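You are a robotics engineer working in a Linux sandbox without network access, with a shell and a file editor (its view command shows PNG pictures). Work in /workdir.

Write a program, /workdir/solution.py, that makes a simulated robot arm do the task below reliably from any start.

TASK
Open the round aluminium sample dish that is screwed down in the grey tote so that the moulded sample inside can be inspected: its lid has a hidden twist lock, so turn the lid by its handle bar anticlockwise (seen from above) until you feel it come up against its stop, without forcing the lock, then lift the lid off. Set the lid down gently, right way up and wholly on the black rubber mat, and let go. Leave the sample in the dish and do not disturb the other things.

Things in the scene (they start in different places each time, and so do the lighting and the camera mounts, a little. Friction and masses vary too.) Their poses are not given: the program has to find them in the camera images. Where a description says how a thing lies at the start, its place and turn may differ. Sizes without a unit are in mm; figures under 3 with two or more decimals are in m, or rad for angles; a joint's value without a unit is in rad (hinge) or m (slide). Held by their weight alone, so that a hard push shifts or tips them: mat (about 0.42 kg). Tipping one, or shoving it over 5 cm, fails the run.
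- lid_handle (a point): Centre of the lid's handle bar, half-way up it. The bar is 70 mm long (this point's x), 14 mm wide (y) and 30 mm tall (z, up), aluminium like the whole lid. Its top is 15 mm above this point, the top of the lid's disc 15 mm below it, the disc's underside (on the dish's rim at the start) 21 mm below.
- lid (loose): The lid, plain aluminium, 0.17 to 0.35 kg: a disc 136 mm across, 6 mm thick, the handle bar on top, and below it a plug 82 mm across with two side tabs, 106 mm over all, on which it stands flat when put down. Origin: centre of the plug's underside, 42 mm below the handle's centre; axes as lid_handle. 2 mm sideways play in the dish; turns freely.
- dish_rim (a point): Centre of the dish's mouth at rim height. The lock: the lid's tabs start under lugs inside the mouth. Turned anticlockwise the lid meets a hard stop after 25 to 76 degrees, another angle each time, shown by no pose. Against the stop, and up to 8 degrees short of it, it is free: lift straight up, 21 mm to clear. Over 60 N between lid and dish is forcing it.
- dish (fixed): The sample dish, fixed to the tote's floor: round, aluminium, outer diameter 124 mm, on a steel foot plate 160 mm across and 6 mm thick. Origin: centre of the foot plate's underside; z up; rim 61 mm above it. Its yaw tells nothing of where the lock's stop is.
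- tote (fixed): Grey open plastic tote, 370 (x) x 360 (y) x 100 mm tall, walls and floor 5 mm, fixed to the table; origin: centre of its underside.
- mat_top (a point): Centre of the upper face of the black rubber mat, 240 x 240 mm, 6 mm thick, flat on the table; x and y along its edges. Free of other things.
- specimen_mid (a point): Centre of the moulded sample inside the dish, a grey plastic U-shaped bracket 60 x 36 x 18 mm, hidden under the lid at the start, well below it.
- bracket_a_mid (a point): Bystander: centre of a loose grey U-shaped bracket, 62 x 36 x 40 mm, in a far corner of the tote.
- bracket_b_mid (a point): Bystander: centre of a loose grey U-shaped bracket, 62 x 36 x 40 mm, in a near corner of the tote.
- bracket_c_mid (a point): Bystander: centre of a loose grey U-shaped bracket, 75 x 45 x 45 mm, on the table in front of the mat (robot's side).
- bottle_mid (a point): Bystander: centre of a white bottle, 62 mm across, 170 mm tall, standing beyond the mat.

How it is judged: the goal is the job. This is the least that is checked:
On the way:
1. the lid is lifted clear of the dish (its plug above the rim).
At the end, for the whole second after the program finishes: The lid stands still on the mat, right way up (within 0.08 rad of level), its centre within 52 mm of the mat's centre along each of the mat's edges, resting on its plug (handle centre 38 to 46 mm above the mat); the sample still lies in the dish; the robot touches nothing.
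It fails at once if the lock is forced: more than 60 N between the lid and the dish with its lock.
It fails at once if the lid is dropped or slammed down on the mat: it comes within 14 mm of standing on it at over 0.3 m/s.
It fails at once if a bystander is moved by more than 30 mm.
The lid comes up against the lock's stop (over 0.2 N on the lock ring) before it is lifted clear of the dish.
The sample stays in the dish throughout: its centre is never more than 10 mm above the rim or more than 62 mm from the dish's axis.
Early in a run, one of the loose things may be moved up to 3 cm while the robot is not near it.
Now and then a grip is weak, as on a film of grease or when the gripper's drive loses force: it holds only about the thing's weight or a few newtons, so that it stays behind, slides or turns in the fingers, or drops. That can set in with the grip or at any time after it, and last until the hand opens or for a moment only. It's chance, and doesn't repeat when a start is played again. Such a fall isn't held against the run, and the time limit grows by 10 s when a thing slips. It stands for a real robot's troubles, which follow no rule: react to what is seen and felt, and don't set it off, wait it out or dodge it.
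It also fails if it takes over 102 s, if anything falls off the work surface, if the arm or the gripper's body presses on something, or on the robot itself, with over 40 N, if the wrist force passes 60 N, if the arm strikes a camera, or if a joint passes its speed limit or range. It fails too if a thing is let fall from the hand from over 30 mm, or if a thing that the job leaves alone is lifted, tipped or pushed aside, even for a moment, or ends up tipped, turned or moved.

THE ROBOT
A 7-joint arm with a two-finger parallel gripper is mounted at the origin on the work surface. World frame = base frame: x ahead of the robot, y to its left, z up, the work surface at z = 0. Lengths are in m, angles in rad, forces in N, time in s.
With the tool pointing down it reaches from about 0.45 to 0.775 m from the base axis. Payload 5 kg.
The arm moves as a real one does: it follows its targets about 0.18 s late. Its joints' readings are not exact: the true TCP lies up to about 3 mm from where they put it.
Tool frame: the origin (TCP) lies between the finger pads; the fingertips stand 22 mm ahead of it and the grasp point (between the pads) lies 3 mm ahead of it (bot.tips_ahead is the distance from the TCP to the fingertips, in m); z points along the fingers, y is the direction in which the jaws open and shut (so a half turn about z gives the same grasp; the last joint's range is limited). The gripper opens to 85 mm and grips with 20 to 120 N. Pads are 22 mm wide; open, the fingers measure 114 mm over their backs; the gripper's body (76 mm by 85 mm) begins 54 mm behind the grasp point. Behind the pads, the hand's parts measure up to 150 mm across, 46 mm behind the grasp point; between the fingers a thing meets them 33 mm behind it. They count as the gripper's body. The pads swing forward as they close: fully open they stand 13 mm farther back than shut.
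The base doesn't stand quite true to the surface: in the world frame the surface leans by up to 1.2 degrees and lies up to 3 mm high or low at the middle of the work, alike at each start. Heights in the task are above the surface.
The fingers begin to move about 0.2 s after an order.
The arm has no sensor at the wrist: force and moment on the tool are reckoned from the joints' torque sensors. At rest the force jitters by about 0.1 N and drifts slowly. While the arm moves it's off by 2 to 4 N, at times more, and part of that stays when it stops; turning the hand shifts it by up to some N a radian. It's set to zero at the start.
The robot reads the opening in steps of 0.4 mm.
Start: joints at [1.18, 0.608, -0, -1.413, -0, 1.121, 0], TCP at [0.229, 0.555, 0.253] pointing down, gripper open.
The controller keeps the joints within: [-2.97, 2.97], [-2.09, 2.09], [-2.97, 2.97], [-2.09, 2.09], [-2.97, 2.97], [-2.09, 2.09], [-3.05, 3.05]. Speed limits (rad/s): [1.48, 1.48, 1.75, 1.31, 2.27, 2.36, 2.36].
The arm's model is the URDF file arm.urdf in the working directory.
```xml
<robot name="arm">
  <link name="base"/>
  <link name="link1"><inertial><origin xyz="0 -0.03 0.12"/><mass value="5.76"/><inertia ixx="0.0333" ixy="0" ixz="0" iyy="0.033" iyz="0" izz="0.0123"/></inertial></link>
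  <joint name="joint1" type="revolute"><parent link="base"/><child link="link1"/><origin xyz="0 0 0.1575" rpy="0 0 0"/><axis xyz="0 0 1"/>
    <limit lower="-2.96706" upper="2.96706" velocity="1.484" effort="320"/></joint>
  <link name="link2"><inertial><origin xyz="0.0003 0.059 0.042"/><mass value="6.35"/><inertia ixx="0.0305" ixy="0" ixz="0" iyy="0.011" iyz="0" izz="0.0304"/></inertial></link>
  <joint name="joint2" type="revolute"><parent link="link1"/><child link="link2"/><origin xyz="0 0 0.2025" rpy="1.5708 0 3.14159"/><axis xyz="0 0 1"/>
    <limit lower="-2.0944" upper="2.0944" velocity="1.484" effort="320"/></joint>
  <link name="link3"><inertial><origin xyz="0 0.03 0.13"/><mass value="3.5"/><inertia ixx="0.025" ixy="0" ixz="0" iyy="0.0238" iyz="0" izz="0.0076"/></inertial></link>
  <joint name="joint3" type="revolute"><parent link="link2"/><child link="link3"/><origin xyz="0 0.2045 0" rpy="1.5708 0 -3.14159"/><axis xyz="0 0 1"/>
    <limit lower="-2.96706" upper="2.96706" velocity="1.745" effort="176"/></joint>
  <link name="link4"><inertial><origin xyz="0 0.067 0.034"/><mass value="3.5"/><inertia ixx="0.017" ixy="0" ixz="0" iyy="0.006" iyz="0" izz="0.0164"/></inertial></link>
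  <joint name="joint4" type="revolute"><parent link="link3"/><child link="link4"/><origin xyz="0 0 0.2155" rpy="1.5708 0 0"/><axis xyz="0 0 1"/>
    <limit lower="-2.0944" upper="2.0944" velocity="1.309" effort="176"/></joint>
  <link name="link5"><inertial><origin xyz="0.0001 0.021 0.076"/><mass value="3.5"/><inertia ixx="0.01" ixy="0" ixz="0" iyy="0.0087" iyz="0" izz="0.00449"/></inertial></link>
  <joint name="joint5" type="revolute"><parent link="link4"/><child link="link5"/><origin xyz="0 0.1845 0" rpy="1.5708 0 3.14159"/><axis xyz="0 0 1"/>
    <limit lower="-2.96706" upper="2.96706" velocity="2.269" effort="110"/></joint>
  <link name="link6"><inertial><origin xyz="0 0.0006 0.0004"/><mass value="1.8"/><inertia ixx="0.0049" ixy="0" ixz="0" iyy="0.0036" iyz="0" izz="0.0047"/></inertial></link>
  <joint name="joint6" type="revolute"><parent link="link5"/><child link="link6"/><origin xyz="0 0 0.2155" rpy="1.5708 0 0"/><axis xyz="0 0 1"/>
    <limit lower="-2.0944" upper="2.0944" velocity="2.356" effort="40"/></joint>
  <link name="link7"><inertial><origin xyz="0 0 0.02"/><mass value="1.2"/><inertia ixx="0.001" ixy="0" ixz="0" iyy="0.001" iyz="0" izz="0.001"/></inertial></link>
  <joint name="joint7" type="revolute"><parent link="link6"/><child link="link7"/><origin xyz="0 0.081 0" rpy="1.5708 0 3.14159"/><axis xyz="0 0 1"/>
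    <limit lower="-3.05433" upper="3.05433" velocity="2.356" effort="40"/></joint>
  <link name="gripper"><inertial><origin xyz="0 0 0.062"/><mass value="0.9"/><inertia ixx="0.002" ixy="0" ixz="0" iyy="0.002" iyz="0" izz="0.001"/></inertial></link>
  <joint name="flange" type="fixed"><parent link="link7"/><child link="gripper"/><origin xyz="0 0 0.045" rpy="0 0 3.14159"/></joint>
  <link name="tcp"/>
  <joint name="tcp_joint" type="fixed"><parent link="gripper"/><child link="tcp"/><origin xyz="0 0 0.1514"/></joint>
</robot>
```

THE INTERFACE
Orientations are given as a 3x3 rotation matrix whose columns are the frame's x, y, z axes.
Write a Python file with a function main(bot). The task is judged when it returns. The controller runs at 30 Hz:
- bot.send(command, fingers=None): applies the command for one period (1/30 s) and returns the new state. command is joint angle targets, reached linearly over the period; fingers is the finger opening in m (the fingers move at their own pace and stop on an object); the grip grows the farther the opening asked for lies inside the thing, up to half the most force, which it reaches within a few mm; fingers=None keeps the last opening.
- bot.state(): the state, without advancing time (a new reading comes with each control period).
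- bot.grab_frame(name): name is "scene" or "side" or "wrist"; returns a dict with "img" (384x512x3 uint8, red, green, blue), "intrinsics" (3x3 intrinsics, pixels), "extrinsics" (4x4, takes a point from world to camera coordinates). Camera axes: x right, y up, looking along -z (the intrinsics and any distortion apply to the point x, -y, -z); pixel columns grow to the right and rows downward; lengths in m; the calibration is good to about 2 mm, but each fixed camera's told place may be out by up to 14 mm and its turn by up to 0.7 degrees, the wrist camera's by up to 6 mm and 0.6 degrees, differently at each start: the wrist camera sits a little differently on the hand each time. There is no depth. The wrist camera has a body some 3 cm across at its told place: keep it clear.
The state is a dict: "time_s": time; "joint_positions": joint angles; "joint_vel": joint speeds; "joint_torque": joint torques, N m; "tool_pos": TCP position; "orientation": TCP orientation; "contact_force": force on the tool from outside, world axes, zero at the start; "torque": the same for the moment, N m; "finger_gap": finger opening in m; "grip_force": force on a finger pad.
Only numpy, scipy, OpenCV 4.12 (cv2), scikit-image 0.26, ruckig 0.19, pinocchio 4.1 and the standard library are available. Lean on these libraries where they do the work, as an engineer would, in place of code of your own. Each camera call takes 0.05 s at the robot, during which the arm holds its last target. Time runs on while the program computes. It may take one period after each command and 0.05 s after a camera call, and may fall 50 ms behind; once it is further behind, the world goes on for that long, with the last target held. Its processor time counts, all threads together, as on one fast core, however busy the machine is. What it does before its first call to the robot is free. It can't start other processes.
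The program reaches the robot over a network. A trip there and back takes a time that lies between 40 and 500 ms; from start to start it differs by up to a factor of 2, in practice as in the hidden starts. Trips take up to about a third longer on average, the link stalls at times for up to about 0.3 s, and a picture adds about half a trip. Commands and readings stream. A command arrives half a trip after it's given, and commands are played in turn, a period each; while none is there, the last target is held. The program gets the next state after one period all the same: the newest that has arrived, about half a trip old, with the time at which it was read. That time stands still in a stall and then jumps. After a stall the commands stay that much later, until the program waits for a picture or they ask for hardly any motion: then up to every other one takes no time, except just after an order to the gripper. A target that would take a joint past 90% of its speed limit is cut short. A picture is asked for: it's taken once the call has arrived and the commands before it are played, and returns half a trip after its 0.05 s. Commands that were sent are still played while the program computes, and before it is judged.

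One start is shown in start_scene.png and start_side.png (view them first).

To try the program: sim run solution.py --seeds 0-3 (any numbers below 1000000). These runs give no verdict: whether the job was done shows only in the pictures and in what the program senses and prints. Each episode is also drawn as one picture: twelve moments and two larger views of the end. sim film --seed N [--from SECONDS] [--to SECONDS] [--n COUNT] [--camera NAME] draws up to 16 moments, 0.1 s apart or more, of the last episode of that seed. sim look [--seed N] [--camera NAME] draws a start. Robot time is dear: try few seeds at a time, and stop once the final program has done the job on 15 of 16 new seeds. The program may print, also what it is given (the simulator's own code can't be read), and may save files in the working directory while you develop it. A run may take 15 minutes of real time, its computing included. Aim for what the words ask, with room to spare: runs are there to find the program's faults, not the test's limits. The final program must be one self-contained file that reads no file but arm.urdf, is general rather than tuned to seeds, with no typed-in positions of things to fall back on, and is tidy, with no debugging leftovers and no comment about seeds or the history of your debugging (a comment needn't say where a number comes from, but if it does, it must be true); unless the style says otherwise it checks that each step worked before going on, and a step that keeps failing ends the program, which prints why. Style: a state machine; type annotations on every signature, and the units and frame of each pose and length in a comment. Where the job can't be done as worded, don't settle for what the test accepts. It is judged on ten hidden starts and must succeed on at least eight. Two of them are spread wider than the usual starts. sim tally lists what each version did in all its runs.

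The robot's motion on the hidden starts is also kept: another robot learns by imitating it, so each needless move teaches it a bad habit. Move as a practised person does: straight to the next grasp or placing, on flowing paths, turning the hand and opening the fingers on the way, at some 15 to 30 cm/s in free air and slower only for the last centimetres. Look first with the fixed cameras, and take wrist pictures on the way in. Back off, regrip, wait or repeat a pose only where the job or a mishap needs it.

View /workdir/start_scene.png

View /workdir/start_side.png

```bash
cd /workdir; ls -la; sim --help; sim run --help; sim look --help; sim film --help; nproc; python3 -V
```

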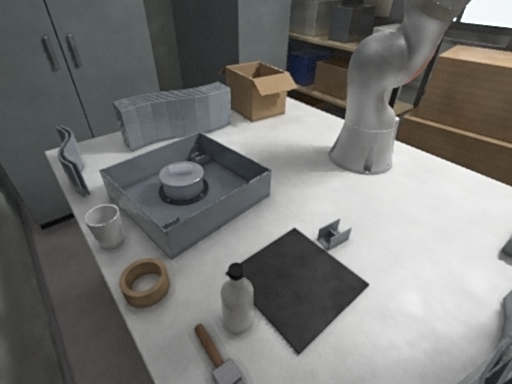

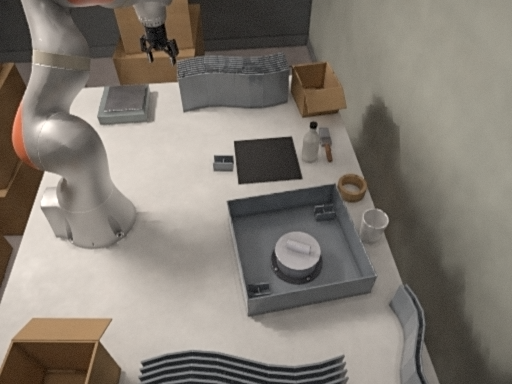

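```text
total 516
drwxr-xr-x  3 agent agent   4096 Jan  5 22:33 .
drwxr-xr-x 23 root  root    4096 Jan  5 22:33 ..
-rw-r--r--  1 agent agent   3293 Jan  1  1970 arm.urdf
drwxr-xr-x  2 agent agent   4096 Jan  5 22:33 pics
-rw-r--r--  1 agent agent 249828 Jan  1  1970 start_scene.png
-rw-r--r--  1 agent agent 258820 Jan  1  1970 start_side.png
usage: sim [-h] {run,look,film,tally} ...

positional arguments:
  {run,look,film,tally}

options:
  -h, --help            show this help message and exit
usage: sim run [-h] [--seeds SEEDS] [--film] program

positional arguments:
  program

options:
  -h, --help     show this help message and exit
  --seeds SEEDS
  --film
usage: sim look [-h] [--seed SEED] [--camera CAMERA]

options:
  -h, --help       show this help message and exit
  --seed SEED
  --camera CAMERA
usage: sim film [-h] [--seed SEED] [--from START] [--to STOP] [--n N]
                [--camera CAMERA]

options:
  -h, --help       show this help message and exit
  --seed SEED
  --from START
  --to STOP
  --n N
  --camera CAMERA
4
Python 3.13.15
```

```bash
cd /workdir; mkdir -p data; cat > cap.py <<'E'
import numpy as np, pickle, time, os
def main(bot):
    d={}
    for n in ("scene","side","wrist"):
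        d[n]=bot.grab_frame(n); print(n,bot.state()['time_s'])
    d['st']=bot.state()
    k=len([f for f in os.listdir('/workdir/data') if f.startswith('s')])
    pickle.dump(d,open(f'/workdir/data/s{time.time_ns()}.pkl','wb'))
    np.set_printoptions(precision=4,suppress=True)
    print({n:{a:b for a,b in d[n].items() if a!='img'} for n in d}, bot.tips_ahead,[a for a in dir(bot) if a[0]!='_'])
E
time sim run cap.py --seeds 0-1; sim look --seed 2; ls pics data; sim tally
```

```text
seed 0: ran (3.23 s)
  peaks (forces smoothed over 0.04 s; joint_speed as a share of its limit): {'wrist_N': 0.03, 'joint_speed': 0.0}
  printed:
    scene 0.4333
    side 1.075
    wrist 1.7333
    {'scene': {'intrinsics': array([[287.1588,   0.    , 253.9705],
           [  0.    , 287.1588, 189.1139],
           [  0.    ,   0.    ,   1.    ]]), 'extrinsics': array([[-0.7747,  0.6321,  0.0167,  0.409 ],
           [-0.3873, -0.4953,  0.7776,  0.1344],
           [ 0.4998,  0.596 ,  0.6285, -1.1087],
           [ 0.    ,  0.    ,  0.    ,  1.    ]])}, 'side': {'intrinsics': array([[407.2626,   0.    , 250.4139],
           [  0.    , 407.2626, 197.1878],
           [  0.    ,   0.    ,   1.    ]]), 'extrinsics': array([[ 0.9964, -0.0838, -0.013 , -0.5276],
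           [ 0.0722,  0.7577,  0.6486, -0.0665],
           [-0.0445, -0.6472,  0.761 , -1.3816],
           [ 0.    ,  0.    ,  0.    ,  1.    ]])}, 'wrist': {'intrinsics': array([[275.0167,   0.    , 256.8509],
           [  0.    , 275.0167, 191.0741],
           [  0.    ,   0.    ,   1.    ]]), 'extrinsics': array([[ 0.9248, -0.3805,  0.0009, -0.0014],
           [ 0.3605,  0.8755, -0.3219, -0.527 ],
           [ 0.1217,  0.298 ,  0.9468, -0.5746],
           [ 0.    ,  0.    ,  0.    ,  1.    ]])}, 'st': {'time_s': 1.7333, 'joint_positions': array([ 1.18  ,  0.6078, -0.    , -1.4132,  0.    ,  1.1206, -0.    ]), 'joint_vel': array([ 0.0003,  0.    ,  0.0001, -0.001 , -0.0002,  0.0005,  0.0005]), 'joint_torque': array([ -0.2763, -57.679 ,  -0.5021,  24.1892,  -0.6479,  -0.0645,
             0.049 ]), 'tool_pos': array([0.2286, 0.5548, 0.2533]), 'orientation': array([[ 0.3809,  0.9246,  0.    ],
           [ 0.9246, -0.3809,  0.    ],
           [ 0.    ,  0.    , -1.    ]]), 'contact_force': array([ 0.1188, -0.2047, -0.0246]), 'torque': array([-0.0313, -0.0247,  0.0005]), 'grip_force': 0.0, 'finger_gap': 0.08529300000000001}} 0.022 ['PlanningError', 'grab_frame', 'send', 'state', 'tips_ahead']
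seed 1: ran (3.14 s)
  peaks (forces smoothed over 0.04 s; joint_speed as a share of its limit): {'wrist_N': 0.03, 'joint_speed': 0.0}
  printed:
    scene 0.4
    side 1.0583
    wrist 1.6583
    {'scene': {'intrinsics': array([[287.1588,   0.    , 253.9705],
           [  0.    , 287.1588, 189.1139],
           [  0.    ,   0.    ,   1.    ]]), 'extrinsics': array([[-0.7542,  0.6566,  0.0095,  0.4004],
           [-0.4009, -0.4719,  0.7853,  0.1605],
           [ 0.5201,  0.5884,  0.6191, -1.0813],
           [ 0.    ,  0.    ,  0.    ,  1.    ]])}, 'side': {'intrinsics': array([[407.2626,   0.    , 250.4139],
           [  0.    , 407.2626, 197.1878],
           [  0.    ,   0.    ,   1.    ]]), 'extrinsics': array([[ 0.9929, -0.1142, -0.0333, -0.5288],
           [ 0.1091,  0.7629,  0.6372, -0.087 ],
           [-0.0474, -0.6364,  0.7699, -1.3833],
           [ 0.    ,  0.    ,  0.    ,  1.    ]])}, 'wrist': {'intrinsics': array([[275.0167,   0.    , 256.8509],
           [  0.    , 275.0167, 191.0741],
           [  0.    ,   0.    ,   1.    ]]), 'extrinsics': array([[ 0.9248, -0.3805,  0.0009, -0.0014],
           [ 0.3605,  0.8755, -0.3219, -0.527 ],
           [ 0.1217,  0.298 ,  0.9468, -0.5746],
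           [ 0.    ,  0.    ,  0.    ,  1.    ]])}, 'st': {'time_s': 1.6583, 'joint_positions': array([ 1.18  ,  0.6078,  0.    , -1.4132, -0.    ,  1.1206,  0.    ]), 'joint_vel': array([-0.0007,  0.0002, -0.0002, -0.0007, -0.0002, -0.0008, -0.0004]), 'joint_torque': array([ -0.4837, -57.6558,  -0.7215,  24.0267,  -0.7187,  -0.0619,
             0.019 ]), 'tool_pos': array([0.2286, 0.5548, 0.2533]), 'orientation': array([[ 0.381 ,  0.9246,  0.    ],
           [ 0.9246, -0.381 ,  0.    ],
           [ 0.    ,  0.    , -1.    ]]), 'contact_force': array([-0.0176,  0.0809,  0.0771]), 'torque': array([ 0.013 , -0.0074,  0.0124]), 'grip_force': 0.0, 'finger_gap': 0.08529300000000001}} 0.022 ['PlanningError', 'grab_frame', 'send', 'state', 'tips_ahead']
2 run
picture: /workdir/pics/look_1.png
data:
s1799188449586068424.pkl
s1799188449670653079.pkl

pics:
look_1.png
version 1, cap.py: 2 runs, on seeds 0-1; peak wrist force 0 N, highest fall 0 mm, largest shift of a thing to be left alone 0 mm
The program as it stands hasn't run.

real	0m3.955s
user	0m0.022s
sys	0m0.008s
```

```bash
cd /workdir; rm data/*; sed -i '/print({n/d; s/; print(n,bot.state().*$//' cap.py; echo "    print(d['st']['time_s'])" >> cap.py
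for s in $(seq 0 11); do sim run cap.py --seeds $s | grep -A1 printed | tail -1; mv data/s1*.pkl data/f$s.pkl; done
cat > mont.py <<'E'
import pickle,cv2,numpy as np
for n in ('scene','side','wrist'):
    ims=[pickle.load(open(f'data/f{s}.pkl','rb'))[n]['img'][...,::-1] for s in range(12)]
    cv2.imwrite(f'pics/m_{n}.png',np.vstack([np.hstack(ims[i:i+4]) for i in (0,4,8)]))
E
python3 mont.py
```

View /workdir/pics/m_side.png

View /workdir/pics/m_scene.png

View /workdir/pics/m_wrist.png

```text
    1.7333
    1.6583
    1.6917
    1.575
    1.35
    1.7583
    1.6417
    1.4583
    1.2417
    1.2
    1.1667
    1.3
```

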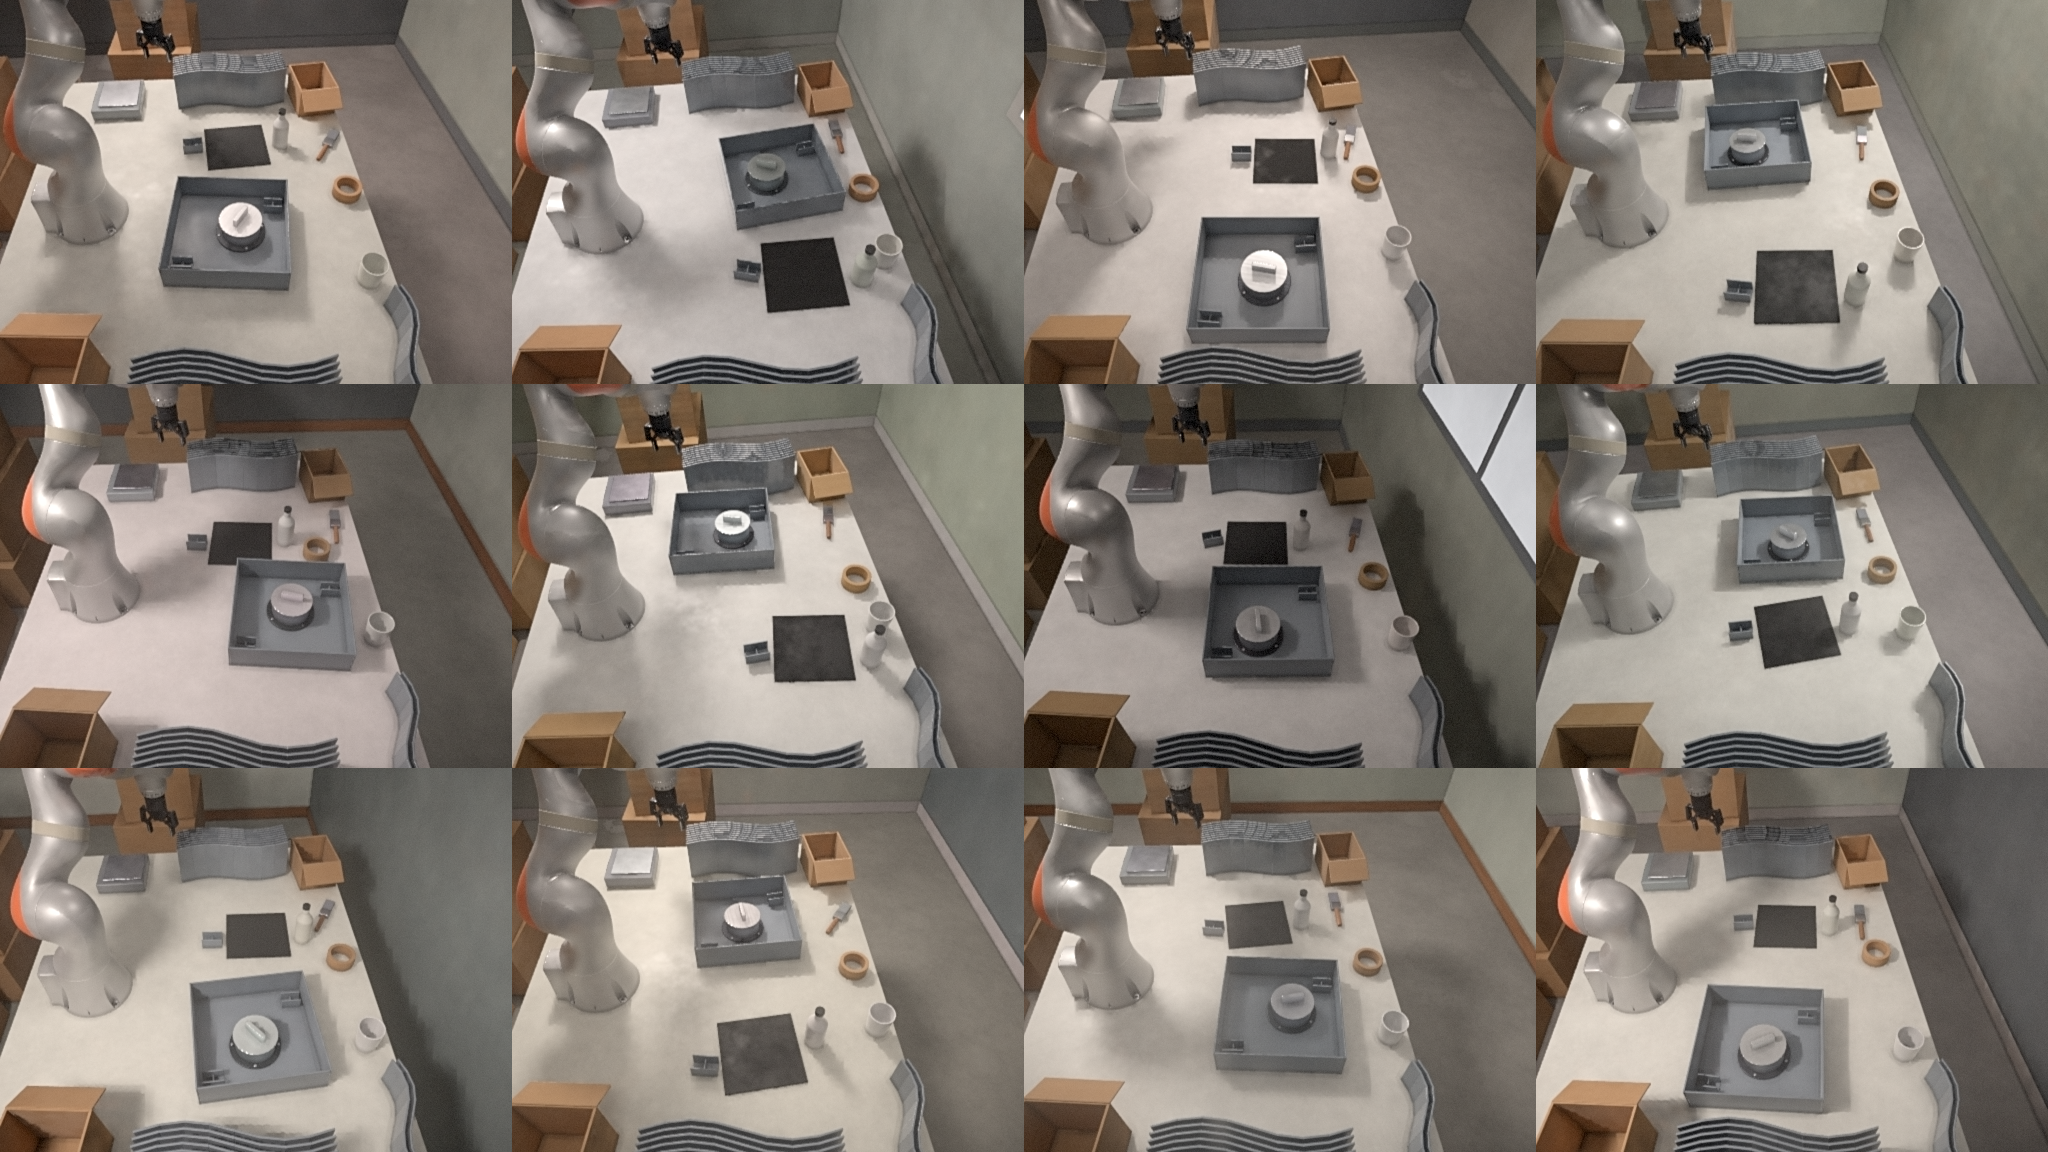

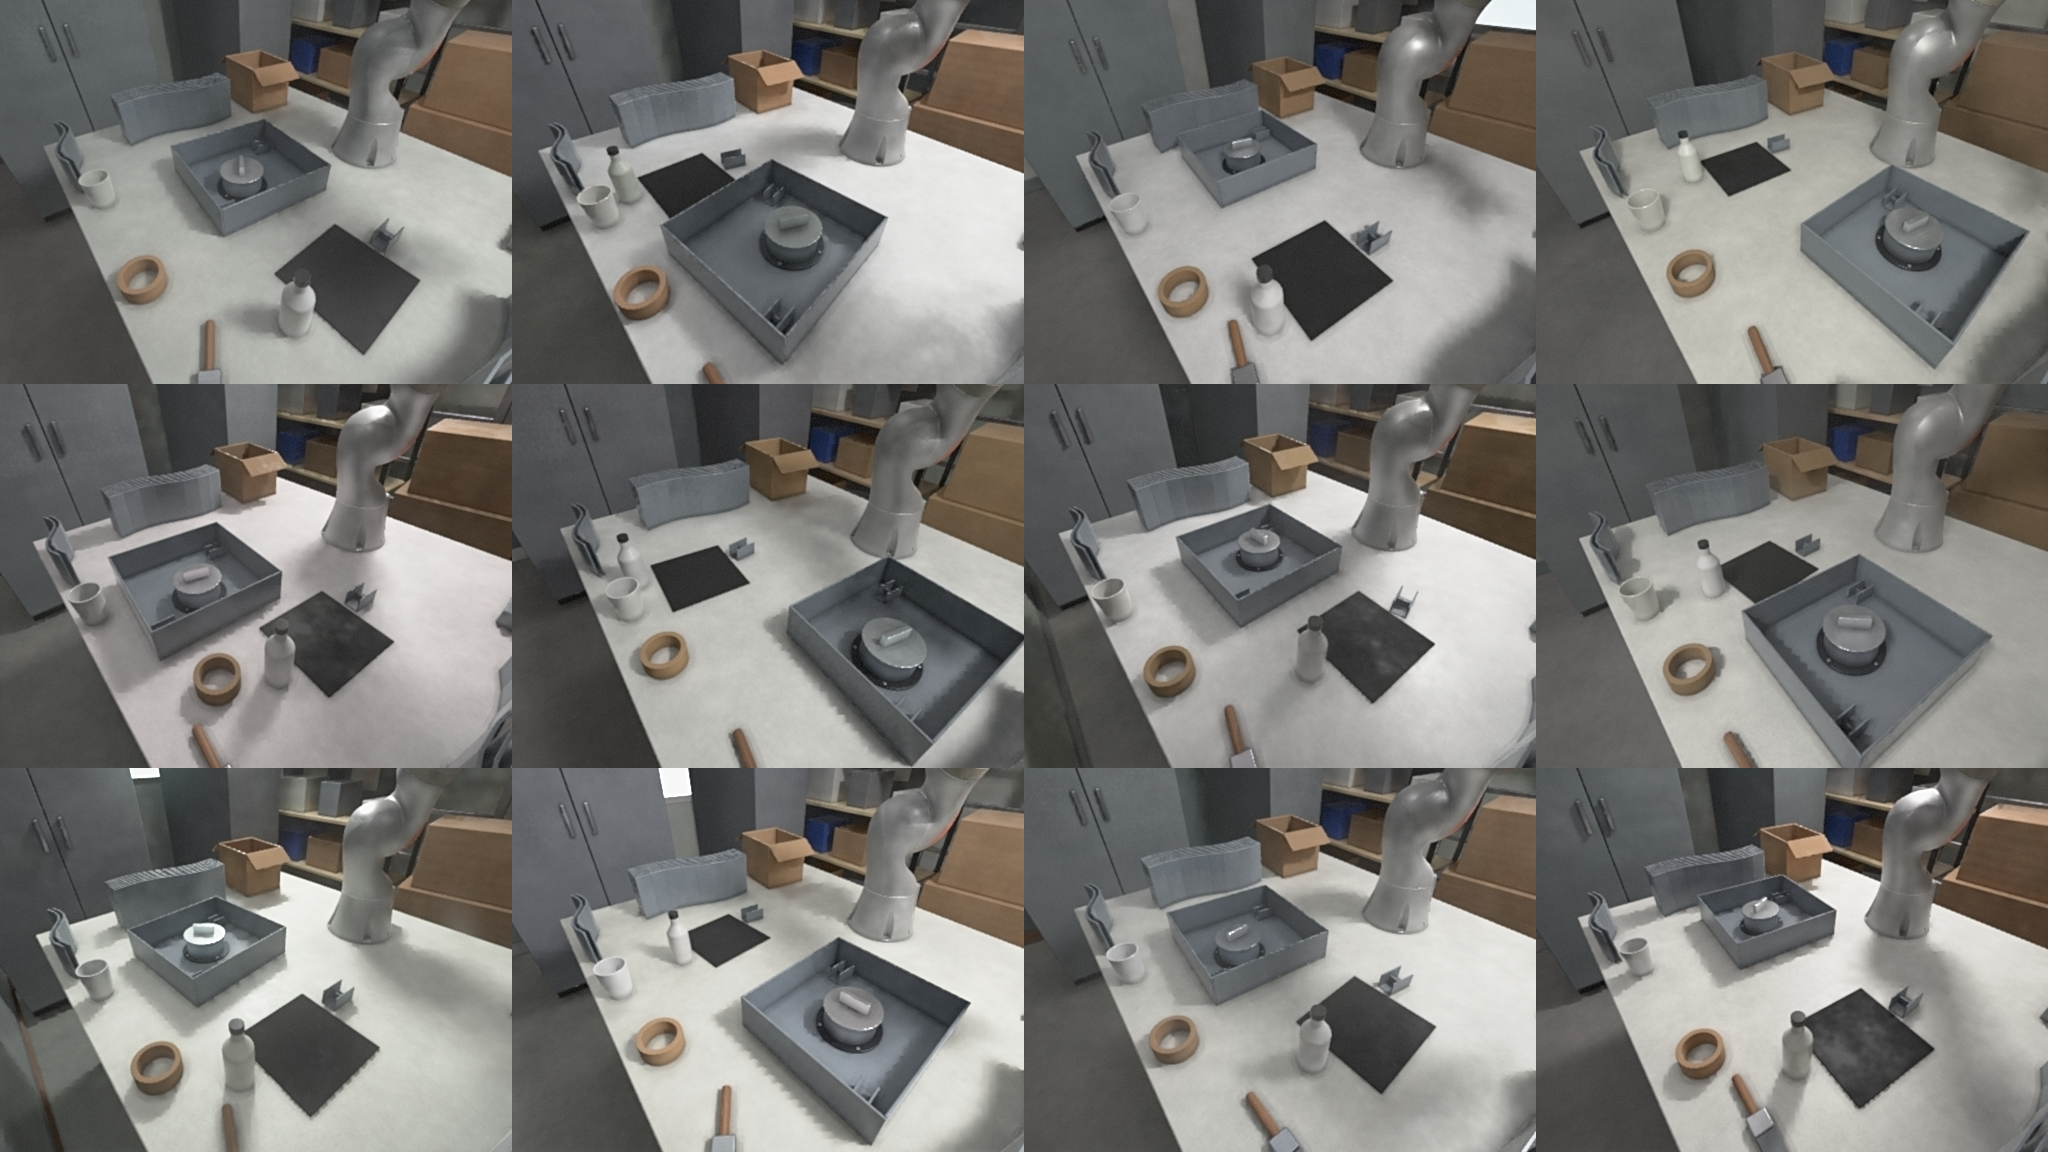

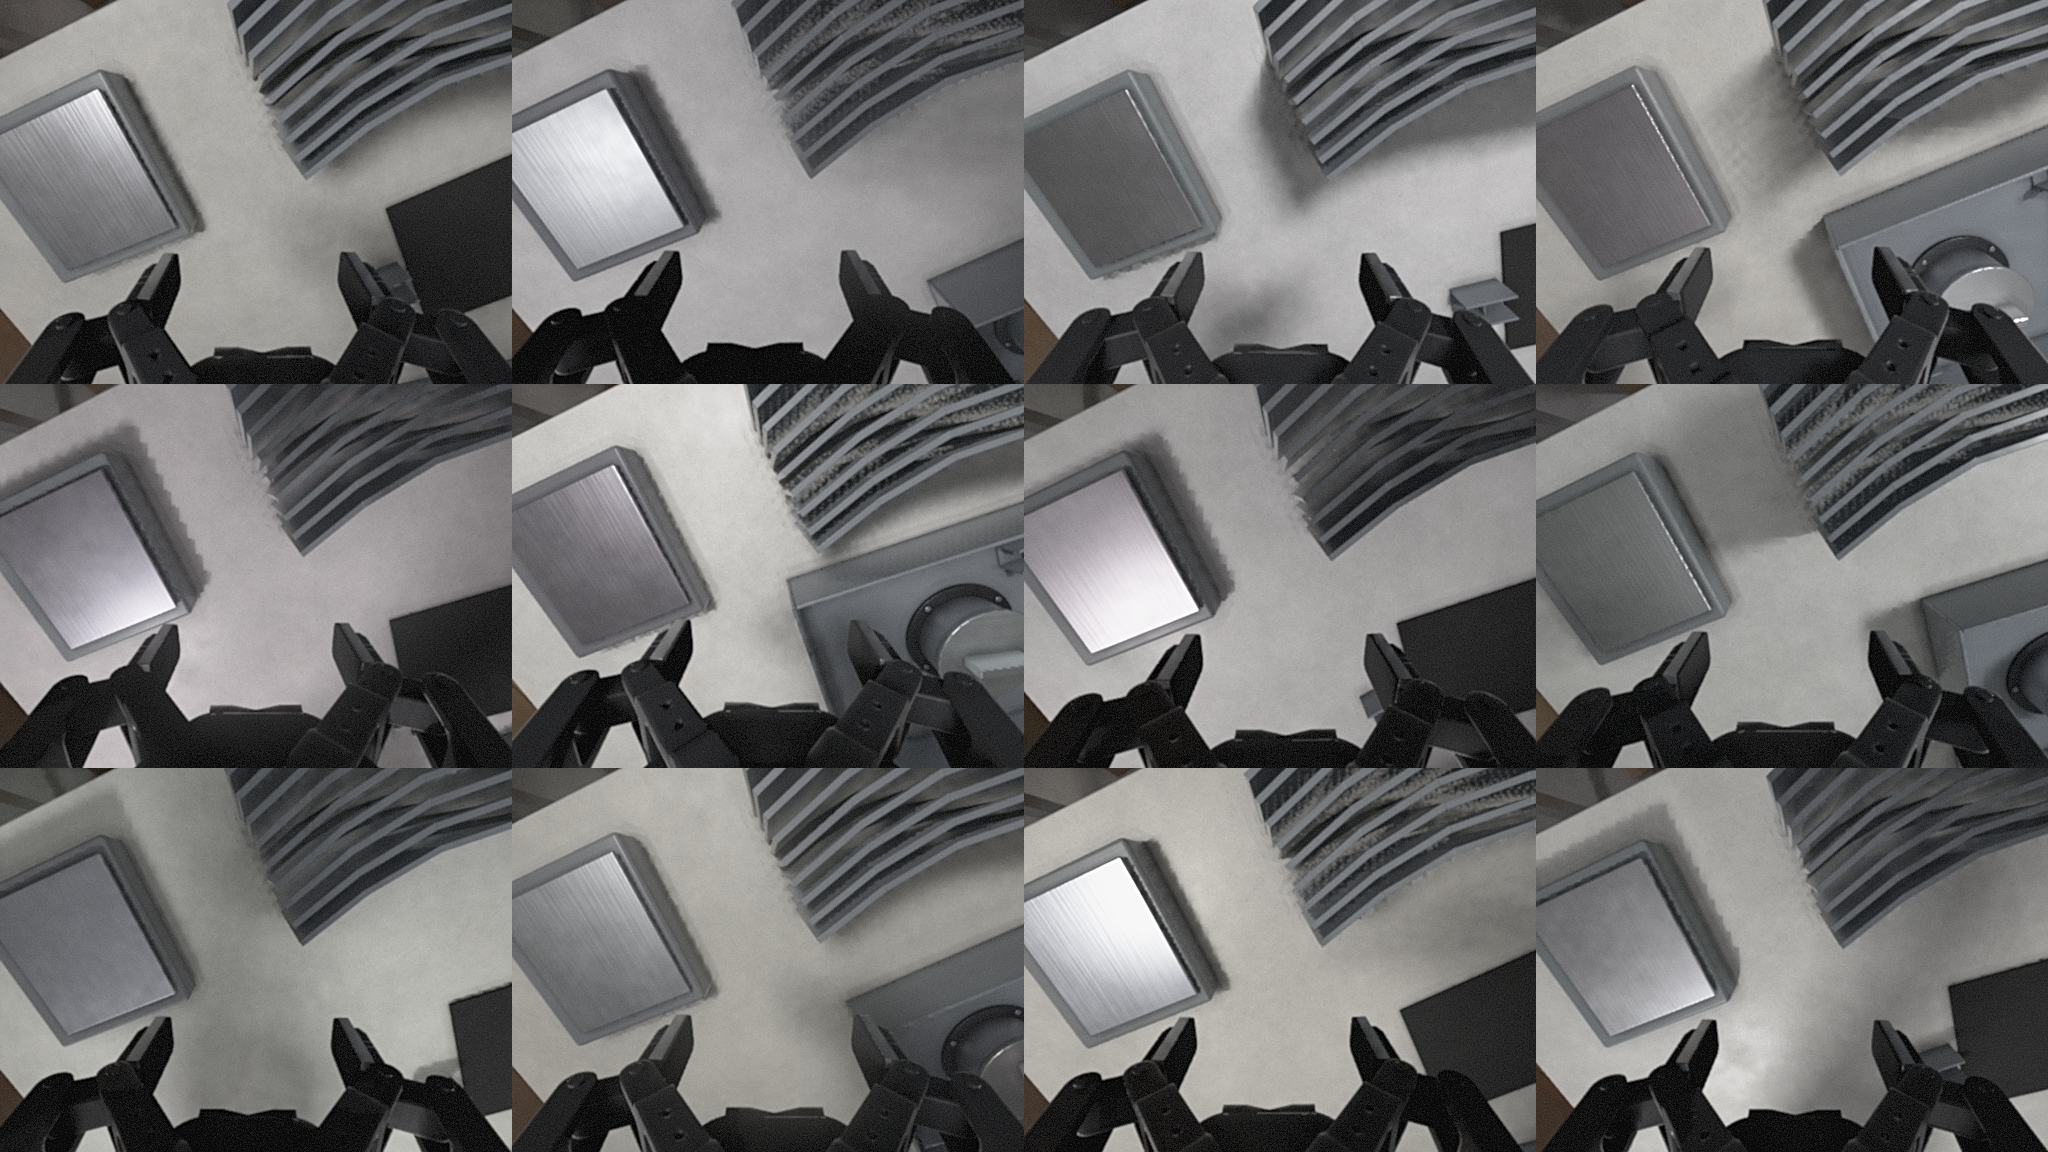

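```bash
cd /workdir; cat > vis.py <<'E'
import numpy as np, cv2
from scipy import ndimage
class View:
    def __init__(s,f):
        s.img=f['img']; s.K=np.array(f['intrinsics']); E=np.diag([1.,-1,-1,1])@np.array(f['extrinsics'])
        s.R=E[:3,:3]; s.c=-s.R.T@E[:3,3]
    def project(s,P):
        p=(P-s.c)@(s.K@s.R).T
        return p[...,:2]/p[...,2:]
    def top(s,im,z):
        H=s.K@s.R@np.array([[CELL,0,X0-s.c[0]],[0,CELL,Y0-s.c[1]],[0,0,z-s.c[2]]])
        return cv2.warpPerspective(im,H,SZ,flags=cv2.INTER_LINEAR|cv2.WARP_INVERSE_MAP,borderMode=cv2.BORDER_REPLICATE)
CELL=0.003;X0=0.15;Y0=-0.7;SZ=(280,467)
def ring(v,z,r):
    g=cv2.GaussianBlur(v.top(np.log(v.img.astype(np.float32).mean(2)+10),z),(0,0),0.8)
    gx=cv2.Sobel(g,-1,1,0)/8;gy=cv2.Sobel(g,-1,0,1)/8
    n=gx*gx+gy*gy+0.02**2
    k=int(r/CELL)+4; y,x=np.mgrid[-k:k+1,-k:k+1]; w=np.exp(-.5*(np.hypot(x,y)-r/CELL)**2/.7**2);w/=w.sum();a=2*np.arctan2(y,x)
    return cv2.filter2D((gx*gx-gy*gy)/n,-1,w*np.cos(a))+cv2.filter2D(2*gx*gy/n,-1,w*np.sin(a))
def find(vs):
    S=[ring(v,.072,.068)+ring(v,.011,.08) for v in vs]
    T=sum(ndimage.maximum_filter(s,11) for s in S)
    T=cv2.GaussianBlur(T,(0,0),2)
    i,j=np.unravel_index(T.argmax(),T.shape)
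    out=[]
    y,x=np.indices(T.shape);d=np.hypot(y-i,x-j)
    for s in S:
        a,b=np.unravel_index(np.where(d<11,s,-9).argmax(),T.shape); out.append((X0+b*CELL,Y0+a*CELL,s[a,b]))
    return np.array(out),T.max(),T[d>25].max()
E
cat > t1.py <<'E'
from vis import *; import pickle,time
np.set_printoptions(precision=3,suppress=True,linewidth=150)
rows=[];W=[]
for s in range(12):
    d=pickle.load(open(f'data/f{s}.pkl','rb')); vs=[View(d[n]) for n in('side','scene')]
    t=time.time();o,a,b=find(vs);print(s,o.ravel(),a,b,time.time()-t)
    for v,p in zip(vs,o):
        u=v.project(np.array([p[0],p[1],.072])); rows.append(cv2.resize(cv2.getRectSubPix(v.img,(80,80),tuple(u)),None,fx=4,fy=4,interpolation=cv2.INTER_CUBIC))
    w=View(d['wrist']);st=d['st'];R=st['orientation'];p=st['tool_pos']
    if s==0: print((w.c-p)@R, w.R@R)
    im=cv2.resize(w.img[220:384,120:400],None,fx=3,fy=3,interpolation=cv2.INTER_CUBIC); im=(255*(im/255)**.6).astype(np.uint8)
    for x in(-.011,.011):
      for y in(-.0426,.0426):
        u=(w.project(p+R@[x,y,.009])-[120,220]+.5)*3; cv2.circle(im,tuple(u.astype(int)),2,(255,0,0),-1)
    W.append(im)
cv2.imwrite('pics/a.png',np.vstack([np.hstack(rows[i:i+6]) for i in range(0,24,6)])[...,::-1])
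cv2.imwrite('pics/b.png',np.vstack([np.hstack(W[i:i+2]) for i in range(0,4,2)])[...,::-1])
E
python3 t1.py
```

View /workdir/pics/a.png

View /workdir/pics/b.png

```text
0 [ 0.486 -0.112  1.411  0.483 -0.118  1.023] 2.4301574 0.9777414 0.08044648170471191
[ 0.084  0.001 -0.121] [[ 0.     1.    -0.001]
 [-0.947  0.    -0.322]
 [-0.322  0.001  0.947]]
1 [0.561 0.116 1.315 0.576 0.143 1.368] 2.511426 1.0007173 0.07955265045166016
2 [ 0.498 -0.292  1.537  0.489 -0.271  0.864] 2.362724 1.1403574 0.07893848419189453
3 [0.411 0.257 1.302 0.414 0.284 1.182] 2.3844025 1.1846592 0.07346320152282715
4 [ 0.63  -0.106  1.542  0.633 -0.106  1.116] 2.6542237 1.2035271 0.07689571380615234
5 [0.441 0.32  1.436 0.453 0.314 1.318] 2.7370646 1.3604399 0.07746672630310059
6 [ 0.468 -0.166  1.462  0.468 -0.178  1.25 ] 2.7014928 1.2015254 0.07626676559448242
7 [0.537 0.206 0.947 0.543 0.212 1.283] 2.2236633 1.3548815 0.07043004035949707
8 [ 0.525 -0.28   1.487  0.537 -0.265  1.357] 2.81375 1.0544335 0.0753331184387207
9 [0.471 0.242 1.351 0.483 0.248 1.395] 2.726319 1.151766 0.07312870025634766
10 [ 0.582 -0.139  1.461  0.588 -0.145  0.793] 2.2487516 1.1615216 0.06976771354675293
11 [ 0.426 -0.295  1.468  0.417 -0.31   1.22 ] 2.6594827 1.3820163 0.06902122497558594
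```

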